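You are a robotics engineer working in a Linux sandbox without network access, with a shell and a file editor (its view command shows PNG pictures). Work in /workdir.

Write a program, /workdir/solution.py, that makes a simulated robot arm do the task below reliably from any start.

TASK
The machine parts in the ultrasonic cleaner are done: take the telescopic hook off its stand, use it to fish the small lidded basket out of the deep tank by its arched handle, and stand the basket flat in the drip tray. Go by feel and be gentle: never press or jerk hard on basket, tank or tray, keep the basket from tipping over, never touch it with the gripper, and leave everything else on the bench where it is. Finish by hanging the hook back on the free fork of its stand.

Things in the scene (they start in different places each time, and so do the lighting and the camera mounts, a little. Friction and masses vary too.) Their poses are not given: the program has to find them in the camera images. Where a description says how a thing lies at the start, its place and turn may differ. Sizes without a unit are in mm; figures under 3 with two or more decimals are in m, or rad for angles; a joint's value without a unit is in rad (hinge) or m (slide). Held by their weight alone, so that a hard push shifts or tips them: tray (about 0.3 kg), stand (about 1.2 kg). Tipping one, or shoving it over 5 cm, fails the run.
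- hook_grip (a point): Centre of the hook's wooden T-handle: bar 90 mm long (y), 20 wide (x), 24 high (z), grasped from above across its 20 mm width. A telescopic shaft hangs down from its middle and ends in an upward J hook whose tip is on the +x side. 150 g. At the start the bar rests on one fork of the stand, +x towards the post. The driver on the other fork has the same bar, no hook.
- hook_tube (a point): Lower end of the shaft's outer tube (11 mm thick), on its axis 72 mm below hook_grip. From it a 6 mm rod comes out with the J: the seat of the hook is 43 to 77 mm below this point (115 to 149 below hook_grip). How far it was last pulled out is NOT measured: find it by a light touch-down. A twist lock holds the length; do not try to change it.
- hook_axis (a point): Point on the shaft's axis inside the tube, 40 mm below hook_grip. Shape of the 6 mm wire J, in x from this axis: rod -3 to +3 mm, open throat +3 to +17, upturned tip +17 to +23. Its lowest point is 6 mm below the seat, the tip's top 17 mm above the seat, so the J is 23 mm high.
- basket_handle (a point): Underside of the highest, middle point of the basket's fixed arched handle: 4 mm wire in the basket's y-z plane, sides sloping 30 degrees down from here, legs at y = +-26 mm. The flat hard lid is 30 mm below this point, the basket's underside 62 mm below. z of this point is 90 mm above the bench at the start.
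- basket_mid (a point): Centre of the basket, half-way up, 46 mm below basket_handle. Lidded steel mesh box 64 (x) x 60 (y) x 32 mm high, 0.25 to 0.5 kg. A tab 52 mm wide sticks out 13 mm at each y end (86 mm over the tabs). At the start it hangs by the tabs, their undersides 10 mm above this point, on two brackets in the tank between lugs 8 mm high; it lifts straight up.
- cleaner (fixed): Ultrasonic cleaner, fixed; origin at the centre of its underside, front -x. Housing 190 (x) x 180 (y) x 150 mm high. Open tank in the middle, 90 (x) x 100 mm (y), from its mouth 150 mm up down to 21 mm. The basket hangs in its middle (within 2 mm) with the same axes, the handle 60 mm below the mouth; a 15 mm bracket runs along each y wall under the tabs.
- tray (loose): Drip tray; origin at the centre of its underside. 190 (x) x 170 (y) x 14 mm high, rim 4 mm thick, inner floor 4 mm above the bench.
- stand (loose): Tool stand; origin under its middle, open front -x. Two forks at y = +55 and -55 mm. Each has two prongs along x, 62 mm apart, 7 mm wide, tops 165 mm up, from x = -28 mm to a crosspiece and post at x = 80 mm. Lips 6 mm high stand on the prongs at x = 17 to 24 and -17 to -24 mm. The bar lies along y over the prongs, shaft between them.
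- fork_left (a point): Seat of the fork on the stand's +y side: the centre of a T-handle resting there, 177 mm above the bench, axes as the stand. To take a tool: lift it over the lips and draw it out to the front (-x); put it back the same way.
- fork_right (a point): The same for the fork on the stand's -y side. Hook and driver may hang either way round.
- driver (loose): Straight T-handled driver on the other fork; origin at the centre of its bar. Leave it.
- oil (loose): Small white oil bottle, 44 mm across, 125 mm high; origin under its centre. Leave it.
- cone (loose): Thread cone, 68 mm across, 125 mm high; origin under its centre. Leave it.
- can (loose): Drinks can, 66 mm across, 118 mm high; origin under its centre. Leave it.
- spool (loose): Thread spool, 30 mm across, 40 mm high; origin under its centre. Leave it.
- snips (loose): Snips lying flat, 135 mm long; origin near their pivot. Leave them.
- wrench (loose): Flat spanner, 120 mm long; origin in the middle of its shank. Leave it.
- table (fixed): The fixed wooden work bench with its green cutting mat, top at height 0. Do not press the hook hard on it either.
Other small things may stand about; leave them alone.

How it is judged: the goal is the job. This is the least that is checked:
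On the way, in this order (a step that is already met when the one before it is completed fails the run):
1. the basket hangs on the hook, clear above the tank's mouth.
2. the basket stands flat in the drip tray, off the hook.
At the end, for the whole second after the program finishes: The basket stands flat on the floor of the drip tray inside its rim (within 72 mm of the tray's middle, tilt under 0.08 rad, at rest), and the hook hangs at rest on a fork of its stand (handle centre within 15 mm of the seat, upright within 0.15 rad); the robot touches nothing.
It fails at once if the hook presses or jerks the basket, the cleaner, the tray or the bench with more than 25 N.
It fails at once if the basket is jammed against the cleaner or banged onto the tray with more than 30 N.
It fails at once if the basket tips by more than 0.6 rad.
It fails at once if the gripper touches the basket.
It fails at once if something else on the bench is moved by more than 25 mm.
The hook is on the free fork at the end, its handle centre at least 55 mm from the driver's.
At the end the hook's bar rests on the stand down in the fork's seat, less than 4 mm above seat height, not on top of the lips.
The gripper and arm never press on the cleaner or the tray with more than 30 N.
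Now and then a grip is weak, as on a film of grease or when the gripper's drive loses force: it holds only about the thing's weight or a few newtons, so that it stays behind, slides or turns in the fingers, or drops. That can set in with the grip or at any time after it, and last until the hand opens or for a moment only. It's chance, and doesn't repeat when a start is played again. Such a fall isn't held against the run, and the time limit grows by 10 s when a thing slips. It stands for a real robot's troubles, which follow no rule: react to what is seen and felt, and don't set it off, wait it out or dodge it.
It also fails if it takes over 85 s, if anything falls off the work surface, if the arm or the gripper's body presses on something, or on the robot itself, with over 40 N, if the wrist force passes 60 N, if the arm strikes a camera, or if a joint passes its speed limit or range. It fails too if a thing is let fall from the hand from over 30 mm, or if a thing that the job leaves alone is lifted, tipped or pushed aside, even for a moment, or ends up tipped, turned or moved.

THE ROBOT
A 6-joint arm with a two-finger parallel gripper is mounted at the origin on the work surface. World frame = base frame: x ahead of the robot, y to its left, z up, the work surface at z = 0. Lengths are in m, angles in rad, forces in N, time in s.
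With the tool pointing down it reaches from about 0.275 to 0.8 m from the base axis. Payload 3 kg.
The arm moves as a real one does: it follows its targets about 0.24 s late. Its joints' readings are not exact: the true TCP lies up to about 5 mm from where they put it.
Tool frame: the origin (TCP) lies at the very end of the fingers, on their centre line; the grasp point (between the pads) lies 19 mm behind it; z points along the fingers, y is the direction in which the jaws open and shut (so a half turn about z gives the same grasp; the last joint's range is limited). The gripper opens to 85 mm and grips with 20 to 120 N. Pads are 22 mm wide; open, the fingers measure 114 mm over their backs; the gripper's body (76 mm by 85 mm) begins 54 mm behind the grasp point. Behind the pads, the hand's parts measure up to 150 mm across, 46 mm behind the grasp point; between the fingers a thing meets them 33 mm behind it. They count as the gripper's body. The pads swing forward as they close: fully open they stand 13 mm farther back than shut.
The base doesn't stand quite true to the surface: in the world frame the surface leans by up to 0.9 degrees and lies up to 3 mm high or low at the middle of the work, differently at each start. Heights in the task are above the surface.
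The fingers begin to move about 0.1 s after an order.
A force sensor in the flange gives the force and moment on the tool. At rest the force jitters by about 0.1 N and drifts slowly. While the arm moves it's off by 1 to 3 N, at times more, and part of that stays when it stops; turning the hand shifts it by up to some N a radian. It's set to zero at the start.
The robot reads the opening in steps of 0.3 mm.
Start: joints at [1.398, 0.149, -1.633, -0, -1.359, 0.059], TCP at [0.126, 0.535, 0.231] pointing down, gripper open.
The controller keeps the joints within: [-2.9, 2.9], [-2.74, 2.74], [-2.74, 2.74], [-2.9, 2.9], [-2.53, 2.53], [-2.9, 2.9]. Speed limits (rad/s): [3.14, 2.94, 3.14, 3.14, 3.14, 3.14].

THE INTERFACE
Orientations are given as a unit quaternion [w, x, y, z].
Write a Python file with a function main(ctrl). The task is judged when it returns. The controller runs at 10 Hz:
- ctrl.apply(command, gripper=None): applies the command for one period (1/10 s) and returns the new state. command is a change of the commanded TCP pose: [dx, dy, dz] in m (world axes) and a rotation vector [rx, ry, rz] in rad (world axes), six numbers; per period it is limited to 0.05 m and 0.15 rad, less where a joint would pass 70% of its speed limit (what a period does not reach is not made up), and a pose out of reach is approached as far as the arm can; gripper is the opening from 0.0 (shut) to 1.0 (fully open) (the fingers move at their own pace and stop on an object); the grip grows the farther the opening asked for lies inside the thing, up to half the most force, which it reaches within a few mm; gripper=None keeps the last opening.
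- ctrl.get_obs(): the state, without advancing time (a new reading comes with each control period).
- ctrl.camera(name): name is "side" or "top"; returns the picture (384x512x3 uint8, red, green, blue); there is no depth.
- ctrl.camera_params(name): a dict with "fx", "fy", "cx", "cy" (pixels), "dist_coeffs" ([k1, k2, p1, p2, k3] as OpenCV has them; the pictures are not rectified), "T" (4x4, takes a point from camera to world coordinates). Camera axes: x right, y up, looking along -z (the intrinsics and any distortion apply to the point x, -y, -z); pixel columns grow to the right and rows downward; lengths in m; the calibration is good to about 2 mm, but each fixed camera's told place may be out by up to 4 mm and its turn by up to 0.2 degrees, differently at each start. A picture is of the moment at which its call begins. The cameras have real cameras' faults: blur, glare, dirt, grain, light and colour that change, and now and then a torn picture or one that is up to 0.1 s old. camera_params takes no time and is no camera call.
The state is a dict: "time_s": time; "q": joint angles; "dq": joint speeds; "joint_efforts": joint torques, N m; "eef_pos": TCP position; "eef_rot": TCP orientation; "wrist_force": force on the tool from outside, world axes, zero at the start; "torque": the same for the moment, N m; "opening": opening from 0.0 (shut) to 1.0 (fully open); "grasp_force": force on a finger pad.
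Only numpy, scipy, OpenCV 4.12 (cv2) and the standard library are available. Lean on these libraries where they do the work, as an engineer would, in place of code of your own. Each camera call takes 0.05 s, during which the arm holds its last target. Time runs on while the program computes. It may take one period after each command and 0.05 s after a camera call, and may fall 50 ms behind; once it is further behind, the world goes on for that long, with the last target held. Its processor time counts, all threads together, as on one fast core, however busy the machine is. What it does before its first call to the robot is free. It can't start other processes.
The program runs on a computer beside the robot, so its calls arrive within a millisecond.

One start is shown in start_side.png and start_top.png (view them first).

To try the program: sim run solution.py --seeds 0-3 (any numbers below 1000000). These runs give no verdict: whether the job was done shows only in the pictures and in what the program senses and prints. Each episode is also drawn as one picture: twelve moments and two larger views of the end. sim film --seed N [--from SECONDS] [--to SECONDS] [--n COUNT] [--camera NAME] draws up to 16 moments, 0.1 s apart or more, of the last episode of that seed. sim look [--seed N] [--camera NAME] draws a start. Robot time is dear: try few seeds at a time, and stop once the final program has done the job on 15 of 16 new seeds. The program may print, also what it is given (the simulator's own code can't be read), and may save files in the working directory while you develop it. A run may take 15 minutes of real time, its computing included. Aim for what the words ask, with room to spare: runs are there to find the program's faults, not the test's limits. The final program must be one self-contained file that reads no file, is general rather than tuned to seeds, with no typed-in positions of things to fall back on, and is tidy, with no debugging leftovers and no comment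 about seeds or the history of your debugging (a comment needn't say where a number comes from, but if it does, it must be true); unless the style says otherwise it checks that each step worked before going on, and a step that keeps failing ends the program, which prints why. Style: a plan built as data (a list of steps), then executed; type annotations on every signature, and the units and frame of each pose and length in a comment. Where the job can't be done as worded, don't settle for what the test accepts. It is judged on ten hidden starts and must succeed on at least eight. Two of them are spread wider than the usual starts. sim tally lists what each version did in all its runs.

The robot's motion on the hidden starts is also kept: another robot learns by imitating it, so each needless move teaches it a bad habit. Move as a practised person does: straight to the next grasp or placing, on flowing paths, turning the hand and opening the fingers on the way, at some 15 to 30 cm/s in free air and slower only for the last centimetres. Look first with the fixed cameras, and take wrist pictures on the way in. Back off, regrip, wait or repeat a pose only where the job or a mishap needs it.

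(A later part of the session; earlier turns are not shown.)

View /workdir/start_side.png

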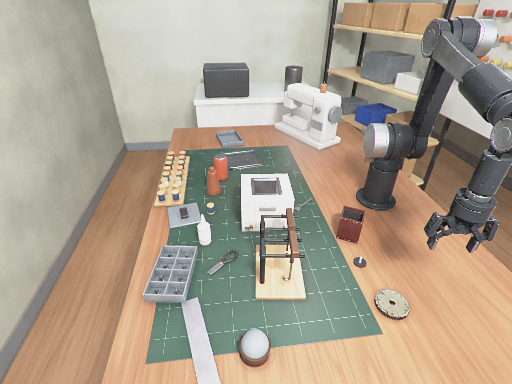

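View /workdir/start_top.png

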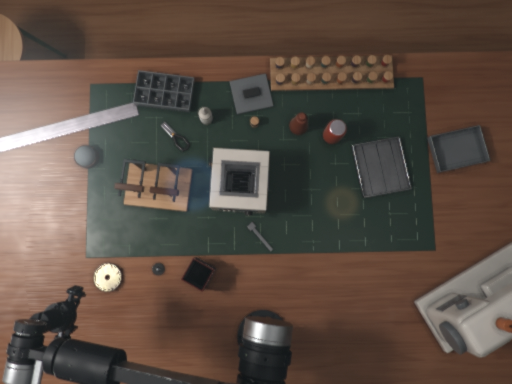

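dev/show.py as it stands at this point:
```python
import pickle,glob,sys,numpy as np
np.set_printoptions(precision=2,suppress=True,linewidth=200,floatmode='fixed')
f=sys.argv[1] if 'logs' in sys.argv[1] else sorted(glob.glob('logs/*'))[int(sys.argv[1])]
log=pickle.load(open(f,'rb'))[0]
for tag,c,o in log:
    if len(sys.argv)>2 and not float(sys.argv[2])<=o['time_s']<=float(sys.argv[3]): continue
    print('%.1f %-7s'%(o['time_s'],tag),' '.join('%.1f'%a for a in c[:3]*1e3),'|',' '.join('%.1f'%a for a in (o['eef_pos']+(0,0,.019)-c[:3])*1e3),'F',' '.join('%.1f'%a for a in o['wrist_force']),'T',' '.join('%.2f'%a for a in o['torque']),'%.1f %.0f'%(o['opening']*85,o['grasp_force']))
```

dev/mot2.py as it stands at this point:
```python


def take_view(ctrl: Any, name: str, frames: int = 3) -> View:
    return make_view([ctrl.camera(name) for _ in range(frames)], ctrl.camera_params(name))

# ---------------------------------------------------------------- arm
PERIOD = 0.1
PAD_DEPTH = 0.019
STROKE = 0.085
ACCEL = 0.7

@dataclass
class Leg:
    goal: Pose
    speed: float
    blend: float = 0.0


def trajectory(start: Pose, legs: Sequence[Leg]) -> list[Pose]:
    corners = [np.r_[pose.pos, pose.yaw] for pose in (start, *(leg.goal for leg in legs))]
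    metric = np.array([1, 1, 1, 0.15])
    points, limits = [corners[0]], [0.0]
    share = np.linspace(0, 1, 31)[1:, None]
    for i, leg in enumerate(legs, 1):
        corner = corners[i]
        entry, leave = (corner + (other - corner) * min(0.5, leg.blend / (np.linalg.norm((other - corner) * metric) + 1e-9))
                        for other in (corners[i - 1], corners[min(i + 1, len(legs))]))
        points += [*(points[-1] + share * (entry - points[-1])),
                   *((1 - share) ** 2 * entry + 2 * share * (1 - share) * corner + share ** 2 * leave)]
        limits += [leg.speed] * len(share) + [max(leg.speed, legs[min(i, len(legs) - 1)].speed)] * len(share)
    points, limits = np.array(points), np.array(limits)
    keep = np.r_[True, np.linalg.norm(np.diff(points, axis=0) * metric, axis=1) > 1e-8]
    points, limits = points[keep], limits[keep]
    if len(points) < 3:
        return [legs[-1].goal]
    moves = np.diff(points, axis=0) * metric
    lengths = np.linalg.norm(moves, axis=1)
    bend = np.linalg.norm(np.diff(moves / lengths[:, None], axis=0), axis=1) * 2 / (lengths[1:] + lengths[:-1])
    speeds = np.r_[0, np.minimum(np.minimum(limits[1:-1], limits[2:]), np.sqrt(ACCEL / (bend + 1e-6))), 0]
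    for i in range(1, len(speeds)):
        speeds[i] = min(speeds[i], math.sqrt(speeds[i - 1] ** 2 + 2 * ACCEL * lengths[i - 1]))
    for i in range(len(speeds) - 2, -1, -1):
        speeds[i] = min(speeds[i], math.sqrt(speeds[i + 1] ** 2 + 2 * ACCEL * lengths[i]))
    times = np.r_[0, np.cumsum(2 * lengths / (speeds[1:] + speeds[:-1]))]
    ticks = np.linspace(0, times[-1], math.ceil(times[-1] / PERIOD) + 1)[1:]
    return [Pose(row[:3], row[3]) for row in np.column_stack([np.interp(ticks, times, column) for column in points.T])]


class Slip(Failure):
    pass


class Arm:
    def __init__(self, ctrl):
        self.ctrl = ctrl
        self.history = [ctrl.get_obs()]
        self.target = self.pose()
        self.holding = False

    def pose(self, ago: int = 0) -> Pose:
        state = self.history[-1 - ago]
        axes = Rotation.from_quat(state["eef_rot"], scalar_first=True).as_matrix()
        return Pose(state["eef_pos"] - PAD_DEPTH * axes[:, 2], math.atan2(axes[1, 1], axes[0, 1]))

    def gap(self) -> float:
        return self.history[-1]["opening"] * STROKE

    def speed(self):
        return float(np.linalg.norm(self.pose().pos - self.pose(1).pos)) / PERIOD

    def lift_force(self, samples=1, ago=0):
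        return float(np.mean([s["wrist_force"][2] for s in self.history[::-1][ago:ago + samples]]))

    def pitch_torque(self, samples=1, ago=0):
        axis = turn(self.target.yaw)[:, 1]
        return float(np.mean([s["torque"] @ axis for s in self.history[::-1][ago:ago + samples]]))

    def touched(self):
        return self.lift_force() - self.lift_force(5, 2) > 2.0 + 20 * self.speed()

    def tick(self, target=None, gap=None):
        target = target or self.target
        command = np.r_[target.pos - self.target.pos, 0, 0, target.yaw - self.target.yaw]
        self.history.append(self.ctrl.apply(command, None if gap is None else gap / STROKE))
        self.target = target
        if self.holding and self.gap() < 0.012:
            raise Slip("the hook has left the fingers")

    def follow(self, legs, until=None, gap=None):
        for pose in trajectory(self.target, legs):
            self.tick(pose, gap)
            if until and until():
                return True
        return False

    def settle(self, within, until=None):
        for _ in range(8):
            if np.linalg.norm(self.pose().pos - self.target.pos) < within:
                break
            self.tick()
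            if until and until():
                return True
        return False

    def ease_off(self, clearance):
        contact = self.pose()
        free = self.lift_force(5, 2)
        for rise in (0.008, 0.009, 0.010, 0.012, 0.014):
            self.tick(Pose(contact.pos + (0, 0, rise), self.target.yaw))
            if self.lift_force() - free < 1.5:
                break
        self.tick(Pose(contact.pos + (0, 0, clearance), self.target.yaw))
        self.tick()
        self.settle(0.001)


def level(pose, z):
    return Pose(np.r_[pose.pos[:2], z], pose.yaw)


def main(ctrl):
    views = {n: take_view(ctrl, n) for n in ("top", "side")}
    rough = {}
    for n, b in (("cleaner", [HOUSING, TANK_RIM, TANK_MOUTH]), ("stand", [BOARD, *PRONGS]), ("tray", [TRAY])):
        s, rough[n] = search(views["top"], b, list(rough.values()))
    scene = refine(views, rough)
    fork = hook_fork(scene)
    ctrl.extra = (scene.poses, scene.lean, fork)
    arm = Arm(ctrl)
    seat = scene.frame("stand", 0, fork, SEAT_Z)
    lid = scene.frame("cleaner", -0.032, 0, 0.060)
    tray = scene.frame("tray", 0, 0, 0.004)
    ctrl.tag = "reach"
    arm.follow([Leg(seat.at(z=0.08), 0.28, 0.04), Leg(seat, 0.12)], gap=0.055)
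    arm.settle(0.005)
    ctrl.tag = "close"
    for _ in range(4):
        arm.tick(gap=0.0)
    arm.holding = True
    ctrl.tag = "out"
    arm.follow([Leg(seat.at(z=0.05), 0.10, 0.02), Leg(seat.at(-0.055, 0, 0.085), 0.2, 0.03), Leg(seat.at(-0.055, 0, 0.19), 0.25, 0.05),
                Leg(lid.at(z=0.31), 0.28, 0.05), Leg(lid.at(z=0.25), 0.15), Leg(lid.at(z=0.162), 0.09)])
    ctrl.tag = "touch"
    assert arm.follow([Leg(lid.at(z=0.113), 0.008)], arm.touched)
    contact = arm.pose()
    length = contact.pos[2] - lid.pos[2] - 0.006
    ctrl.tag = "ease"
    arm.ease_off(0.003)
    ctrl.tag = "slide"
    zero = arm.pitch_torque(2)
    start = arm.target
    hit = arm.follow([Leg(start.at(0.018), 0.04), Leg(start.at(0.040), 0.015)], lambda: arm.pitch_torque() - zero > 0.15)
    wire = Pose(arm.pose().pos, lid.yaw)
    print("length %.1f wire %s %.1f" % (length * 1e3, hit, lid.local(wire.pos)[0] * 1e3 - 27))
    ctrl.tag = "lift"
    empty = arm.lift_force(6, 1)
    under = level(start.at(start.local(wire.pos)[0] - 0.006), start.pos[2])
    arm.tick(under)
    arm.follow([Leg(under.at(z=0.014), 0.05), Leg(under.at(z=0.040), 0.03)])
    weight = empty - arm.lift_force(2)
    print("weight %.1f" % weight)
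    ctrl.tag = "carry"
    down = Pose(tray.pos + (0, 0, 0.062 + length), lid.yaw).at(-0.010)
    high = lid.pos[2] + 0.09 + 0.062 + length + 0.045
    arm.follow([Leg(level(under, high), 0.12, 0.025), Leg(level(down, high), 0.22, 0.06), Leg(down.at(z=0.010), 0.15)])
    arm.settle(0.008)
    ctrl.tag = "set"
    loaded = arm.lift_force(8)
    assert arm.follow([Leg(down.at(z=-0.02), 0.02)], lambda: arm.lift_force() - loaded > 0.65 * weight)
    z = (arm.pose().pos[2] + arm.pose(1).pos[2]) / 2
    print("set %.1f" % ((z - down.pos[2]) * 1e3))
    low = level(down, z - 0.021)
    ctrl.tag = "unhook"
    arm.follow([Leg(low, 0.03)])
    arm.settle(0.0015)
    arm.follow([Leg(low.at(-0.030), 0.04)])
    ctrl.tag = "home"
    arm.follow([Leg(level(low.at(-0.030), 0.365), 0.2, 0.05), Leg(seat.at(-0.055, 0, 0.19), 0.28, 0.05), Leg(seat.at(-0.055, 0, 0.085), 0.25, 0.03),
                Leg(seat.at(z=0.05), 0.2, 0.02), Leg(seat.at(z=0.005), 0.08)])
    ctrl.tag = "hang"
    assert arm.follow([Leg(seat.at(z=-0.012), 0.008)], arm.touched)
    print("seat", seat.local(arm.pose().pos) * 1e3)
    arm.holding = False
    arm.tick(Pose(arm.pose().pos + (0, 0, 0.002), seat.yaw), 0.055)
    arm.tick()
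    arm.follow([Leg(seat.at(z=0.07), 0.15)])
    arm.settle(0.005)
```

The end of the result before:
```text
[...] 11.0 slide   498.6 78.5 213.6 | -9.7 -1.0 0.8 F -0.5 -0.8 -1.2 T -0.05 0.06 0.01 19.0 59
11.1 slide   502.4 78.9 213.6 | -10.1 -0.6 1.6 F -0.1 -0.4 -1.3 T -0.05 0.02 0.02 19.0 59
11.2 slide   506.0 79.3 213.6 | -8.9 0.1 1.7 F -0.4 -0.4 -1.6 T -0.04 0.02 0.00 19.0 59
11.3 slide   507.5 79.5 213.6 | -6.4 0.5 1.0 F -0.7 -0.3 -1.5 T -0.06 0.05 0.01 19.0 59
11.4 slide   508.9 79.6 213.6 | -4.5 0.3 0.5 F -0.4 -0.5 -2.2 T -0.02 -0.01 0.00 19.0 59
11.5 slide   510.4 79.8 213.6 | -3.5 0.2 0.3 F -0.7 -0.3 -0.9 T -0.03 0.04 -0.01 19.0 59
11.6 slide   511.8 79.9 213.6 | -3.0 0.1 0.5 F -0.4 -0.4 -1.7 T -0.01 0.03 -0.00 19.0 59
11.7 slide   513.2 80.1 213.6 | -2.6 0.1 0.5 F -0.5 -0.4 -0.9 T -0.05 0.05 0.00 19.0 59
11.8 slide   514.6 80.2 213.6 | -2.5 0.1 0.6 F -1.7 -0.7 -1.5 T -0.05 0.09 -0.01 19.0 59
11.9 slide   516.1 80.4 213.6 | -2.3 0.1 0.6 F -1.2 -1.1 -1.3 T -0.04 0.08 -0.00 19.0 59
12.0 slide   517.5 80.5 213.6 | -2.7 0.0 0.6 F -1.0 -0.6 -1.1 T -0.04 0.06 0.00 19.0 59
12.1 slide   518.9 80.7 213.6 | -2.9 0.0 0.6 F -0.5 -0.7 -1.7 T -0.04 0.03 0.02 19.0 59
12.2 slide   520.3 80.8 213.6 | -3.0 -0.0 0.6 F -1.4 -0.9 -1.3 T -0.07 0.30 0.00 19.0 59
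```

```bash
cd /workdir; python3 - <<'E'
s=open('dev/mot2.py').read()
s=s.replace("(0.008, 0.009, 0.010, 0.012, 0.014)","(0.010, 0.011, 0.011, 0.012, 0.014)")
s=s.replace("        self.tick()\n        self.settle(0.001)\n","        self.tick()\n")
s=s.replace("arm.ease_off(0.003)","arm.ease_off(0.002)")
s=s.replace("arm.follow([Leg(low.at(-0.030), 0.04)])","arm.follow([Leg(low.at(-0.005, 0, 0.003), 0.03, 0.002), Leg(low.at(-0.014, 0, 0.002), 0.03, 0.003), Leg(low.at(-0.030, 0, 0.001), 0.04)])")
s=s.replace("Leg(lid.at(z=0.162), 0.09)])\n    ctrl.tag = \"touch\"\n    assert arm.follow([","Leg(lid.at(z=0.162), 0.09),\n    ")
s=s.replace("Leg(lid.at(z=0.113), 0.008)], arm.touched)","Leg(lid.at(z=0.113), 0.008)], lambda: arm.target.pos[2] < 0.3 and abs(arm.target.pos[1]-lid.pos[1]) < .01 and arm.touched())")
s=s.replace("    arm.follow([Leg(seat.at(z=0.05), 0.10, 0.02)","    assert arm.follow([Leg(seat.at(z=0.05), 0.10, 0.02)")
open('dev/mot2.py','w').write(s)
E
cat > dev/sum.py <<'E'
import pickle,glob,sys,numpy as np
for f in sorted(glob.glob('logs/*'))[-int(sys.argv[1]):]:
    log=pickle.load(open(f,'rb'))[0]
    T=[t for t,c,o in log];z=np.array([o['eef_pos'][2] for t,c,o in log])*1e3;F=np.array([o['wrist_force'][2] for t,c,o in log])
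    g=np.array([(o['opening']*85,o['grasp_force']) for t,c,o in log if t not in('reach','close','hang')])
    print(f,'gap',g[:,0].min().round(1),g[:,0].max().round(1),'gf',g[:,1].min().round(),g[:,1].max().round())
    try:
        i=T.index('ease');j=T.index('lift');print('  slide',' '.join('%.1f'%a for a in z[i:j]-z[i-1]),'| F',F[i-1:i+5].round(),F[i+5:j].max().round(1))
        i=T.index('unhook');j=T.index('home');print('  unhook',' '.join('%.1f'%a for a in z[i+5:j]-(z[i-1]+z[i-2])/2+24),'| F',F[i:j].max().round(1),'T',np.ptp([o['torque'] for t,c,o in log[i:j]],axis=0).round(2))
    except ValueError: pass
E
cat dev/vis2.py dev/mot2.py dev/wrap.py > t1.py; sim run t1.py --seeds 6-13 | grep -v drawn;python3 dev/sum.py 8
```

```text
seed 6: ran (31.02 s, 0.42 s of it while the program computed)
  peaks (forces smoothed over 0.04 s; joint_speed as a share of its limit): {'wrist_N': 10.39, 'joint_speed': 0.3}
  printed:
    length 132.4 wire True 5.1
    weight 2.5
    set -2.7
    seat [0.16947349 0.28534786 1.30660695]
    logs/1799215984153902185.pkl
seed 7: ran (5.82 s, 0.42 s of it while the program computed)
  peaks (forces smoothed over 0.04 s; joint_speed as a share of its limit): {'wrist_N': 8.32, 'joint_speed': 0.19}
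  printed:
    [1]-lid.pos[1]) < .01 and arm.touched())
        ^^^^^^^^^^^^^^^^^^^^^^^^^^^^^^^^^^^^^^^^^^^^^^^^^^^^^^^^^^^^^^^^^^^^^^^^^^^^^^^^^^^^^^^^^^^^^^^^^^^^^^^^^^^^^^^^^^^^^^^^^^^^
      File "/workdir/t1.py", line 386, in follow
        self.tick(pose, gap)
        ~~~~~~~~~^^^^^^^^^^^
      File "/workdir/t1.py", line 382, in tick
        raise Slip("the hook has left the fingers")
    program.Slip: the hook has left the fingers
    
    logs/1799215962779932004.pkl
seed 8: ran (30.52 s, 0.42 s of it while the program computed)
  peaks (forces smoothed over 0.04 s; joint_speed as a share of its limit): {'wrist_N': 11.04, 'joint_speed': 0.24}
  printed:
    length 122.2 wire True 3.6
    weight 3.5
    set -0.7
    seat [0.17393746 0.37170808 1.22420162]
    logs/1799215981255694747.pkl
seed 9: ran (27.62 s, 0.42 s of it while the program computed)
  peaks (forces smoothed over 0.04 s; joint_speed as a share of its limit): {'wrist_N': 10.67, 'joint_speed': 0.2}
  printed:
    length 144.3 wire True 1.9
    weight 4.1
    set 1.2
    seat [0.0397744  0.34523099 1.24787377]
    logs/1799215979806015243.pkl
seed 10: ran (31.27 s, 0.38 s of it while the program computed)
  peaks (forces smoothed over 0.04 s; joint_speed as a share of its limit): {'wrist_N': 10.09, 'joint_speed': 0.43}
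  printed:
    length 127.6 wire True 9.0
    weight 3.9
    set -0.7
    seat [0.25812146 0.19677749 1.19599696]
    logs/1799216005889740164.pkl
seed 11: ran (29.42 s, 0.42 s of it while the program computed)
  peaks (forces smoothed over 0.04 s; joint_speed as a share of its limit): {'wrist_N': 11.15, 'joint_speed': 0.24}
  printed:
    length 133.0 wire True 1.9
    weight 4.6
    set 3.1
    seat [0.28297508 0.04431167 1.32187545]
    logs/1799216027987833572.pkl
seed 12: ran (28.2 s, 0.4 s of it while the program computed)
  peaks (forces smoothed over 0.04 s; joint_speed as a share of its limit): {'wrist_N': 10.38, 'joint_speed': 0.36}
  printed:
    length 147.9 wire True 1.7
    weight 4.5
    set -0.8
    seat [ 0.37192939 -0.09326052  1.23521664]
    logs/1799216026698929059.pkl
seed 13: ran (26.89 s, 0.39 s of it while the program computed)
  peaks (forces smoothed over 0.04 s; joint_speed as a share of its limit): {'wrist_N': 11.47, 'joint_speed': 0.29}
  printed:
    length 149.1 wire True 3.2
    weight 2.6
    set 1.1
    seat [ 0.3717455  -0.13946836  1.18398719]
    logs/1799216027480145546.pkl
8 run
logs/1799215962779932004.pkl gap 9.4 19.8 gf 0.0 60.0
logs/1799215979806015243.pkl gap 19.0 19.0 gf 59.0 60.0
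  slide -0.0 -0.0 0.5 2.6 3.4 3.4 3.3 4.6 6.7 5.6 3.9 3.0 2.7 2.6 2.7 2.6 2.6 2.6 2.6 2.6 | F [ 2.  5.  5. -2. -3. -3.] -1.6
  unhook 8.9 6.5 4.8 4.0 3.8 3.0 0.8 0.5 2.3 4.1 4.9 5.1 5.1 5.0 | F -0.9 T [0.04 0.04 0.03]
logs/1799215981255694747.pkl gap 19.0 19.0 gf 59.0 60.0
  slide -0.1 -0.1 0.0 1.4 5.1 6.6 6.5 6.5 5.3 4.0 3.3 2.8 2.5 2.4 2.5 2.5 2.6 2.6 2.6 2.6 2.5 2.5 | F [ 4.  7.  7.  2. -2. -2.] -1.0
  unhook 8.9 6.5 4.8 4.1 3.9 3.4 2.4 1.9 3.4 4.7 5.2 5.2 5.1 5.0 | F -0.7 T [0.03 0.05 0.04]
logs/1799215984153902185.pkl gap 19.3 19.3 gf 59.0 60.0
  slide -0.1 -0.1 0.2 1.6 2.5 2.5 2.5 4.4 6.1 5.1 3.7 2.9 2.6 2.6 2.6 2.6 2.6 2.6 2.6 2.6 2.6 2.5 | F [ 8. 11. 10.  0. -1. -2.] -0.7
  unhook 9.0 6.6 4.8 4.2 3.9 3.3 1.9 1.2 2.9 4.6 5.1 5.2 5.1 5.0 | F -0.7 T [0.05 0.03 0.05]
logs/1799216005889740164.pkl gap 19.0 19.0 gf 58.0 60.0
  slide -0.1 -0.1 0.1 1.8 3.2 3.2 3.2 5.4 6.5 5.0 3.6 2.8 2.6 2.6 2.6 2.6 2.6 2.6 2.5 2.5 2.6 2.5 2.5 2.4 2.4 | F [ 2.  6.  6.  0. -2. -2.] -0.3
  unhook 9.0 6.5 4.8 4.1 3.8 3.4 2.0 1.2 2.9 4.4 5.1 5.1 5.1 5.0 | F -0.7 T [0.05 0.06 0.03]
logs/1799216026698929059.pkl gap 19.0 19.0 gf 58.0 60.0
  slide -0.1 -0.1 0.2 1.9 2.9 2.9 2.9 4.5 5.6 4.5 3.3 2.7 2.5 2.6 2.5 2.5 2.6 2.5 2.5 2.5 | F [ 5.  9.  9. -0. -1. -1.] -0.6
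  unhook 8.9 6.4 4.7 4.0 3.8 3.3 1.8 1.5 3.3 4.7 5.1 5.2 5.1 4.9 | F -0.2 T [0.07 0.1  0.05]
logs/1799216027480145546.pkl gap 19.0 19.0 gf 59.0 60.0
  slide -0.1 -0.1 0.5 2.9 3.6 3.6 3.6 4.2 6.0 5.4 3.9 2.9 2.6 2.6 2.6 2.6 2.5 2.5 2.5 2.5 2.5 | F [ 3.  5.  5. -1. -2. -2.] -0.3
  unhook 8.9 6.4 4.8 4.0 3.8 3.2 1.5 1.0 2.9 4.5 5.1 5.1 5.0 4.9 | F -0.4 T [0.06 0.05 0.05]
logs/1799216027987833572.pkl gap 19.0 19.0 gf 59.0 61.0
  slide -0.1 -0.1 0.3 2.1 3.5 3.5 3.5 4.5 5.0 4.0 3.1 2.7 2.5 2.5 2.6 2.6 2.6 2.6 2.6 2.4 | F [ 8. 11. 10. -2. -1. -1.] -0.4
  unhook 8.9 6.5 4.8 4.1 3.8 3.5 2.5 1.8 3.2 4.5 5.1 5.2 5.1 4.9 | F -0.5 T [0.03 0.03 0.03]
```

```bash
cd /workdir; python3 dev/show.py logs/1799215962779932004.pkl 3 9; sim film --seed 7 --from 4.0 --to 5.8 --n 12 --camera side
```

```text
3.0 reach   542.2 404.1 195.5 | -0.6 2.9 31.8 F -0.3 0.1 0.9 T 0.01 -0.01 0.01 55.1 0
3.1 reach   542.2 404.1 185.7 | 0.3 2.0 28.5 F 0.0 -0.4 -0.1 T -0.01 -0.00 0.01 55.1 0
3.2 reach   542.2 404.1 182.3 | -0.0 1.2 19.0 F -0.7 0.1 0.6 T 0.01 0.01 -0.01 55.1 0
3.3 reach   542.2 404.1 182.3 | -0.1 0.7 9.6 F -0.3 0.3 -0.1 T 0.01 0.01 -0.01 55.1 0
3.4 reach   542.2 404.1 182.3 | -0.1 0.5 4.6 F -0.5 0.4 0.5 T -0.00 0.01 -0.01 55.1 0
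3.5 close   542.2 404.1 182.3 | 0.0 0.5 2.6 F -0.4 0.1 0.7 T 0.01 0.02 0.01 55.1 0
3.6 close   542.2 404.1 182.3 | 0.1 0.5 1.7 F -0.6 0.4 0.2 T 0.02 0.02 0.01 41.9 0
3.7 close   542.2 404.1 182.3 | 0.1 0.4 1.3 F -1.1 -0.0 -0.1 T -0.01 0.03 0.01 26.9 0
3.8 close   542.2 404.1 182.3 | 0.3 0.5 1.3 F -0.5 0.9 7.7 T 0.15 -0.07 0.01 19.0 60
3.9 out     542.2 404.1 185.8 | 0.3 0.5 -2.2 F -0.7 0.9 8.0 T 0.13 -0.10 -0.00 19.0 60
4.0 out     542.2 404.1 195.1 | 0.2 0.5 -11.6 F 0.0 0.5 0.3 T 0.06 -0.12 0.01 19.8 18
4.1 out     542.2 404.1 205.1 | -0.3 0.0 -21.7 F -0.1 -0.3 -0.4 T 0.09 -0.11 0.00 19.8 6
4.2 out     542.1 404.1 215.4 | -2.3 -1.7 -29.0 F -0.2 -0.3 -1.7 T -0.00 -0.03 -0.00 19.8 6
4.3 out     538.4 404.2 229.2 | 2.2 -1.2 -32.5 F -1.1 0.8 -0.9 T 0.02 0.05 0.00 19.8 4
4.4 out     528.3 404.6 241.0 | 12.7 -1.3 -30.2 F 1.3 -0.4 -0.6 T 0.01 -0.05 0.01 19.8 6
4.5 out     512.1 405.1 251.5 | 26.7 -3.5 -26.8 F -0.3 0.1 -1.0 T -0.04 -0.04 0.01 9.4 0
picture: /workdir/pics/part_0_7.png
```

View /workdir/pics/part_0_7.png

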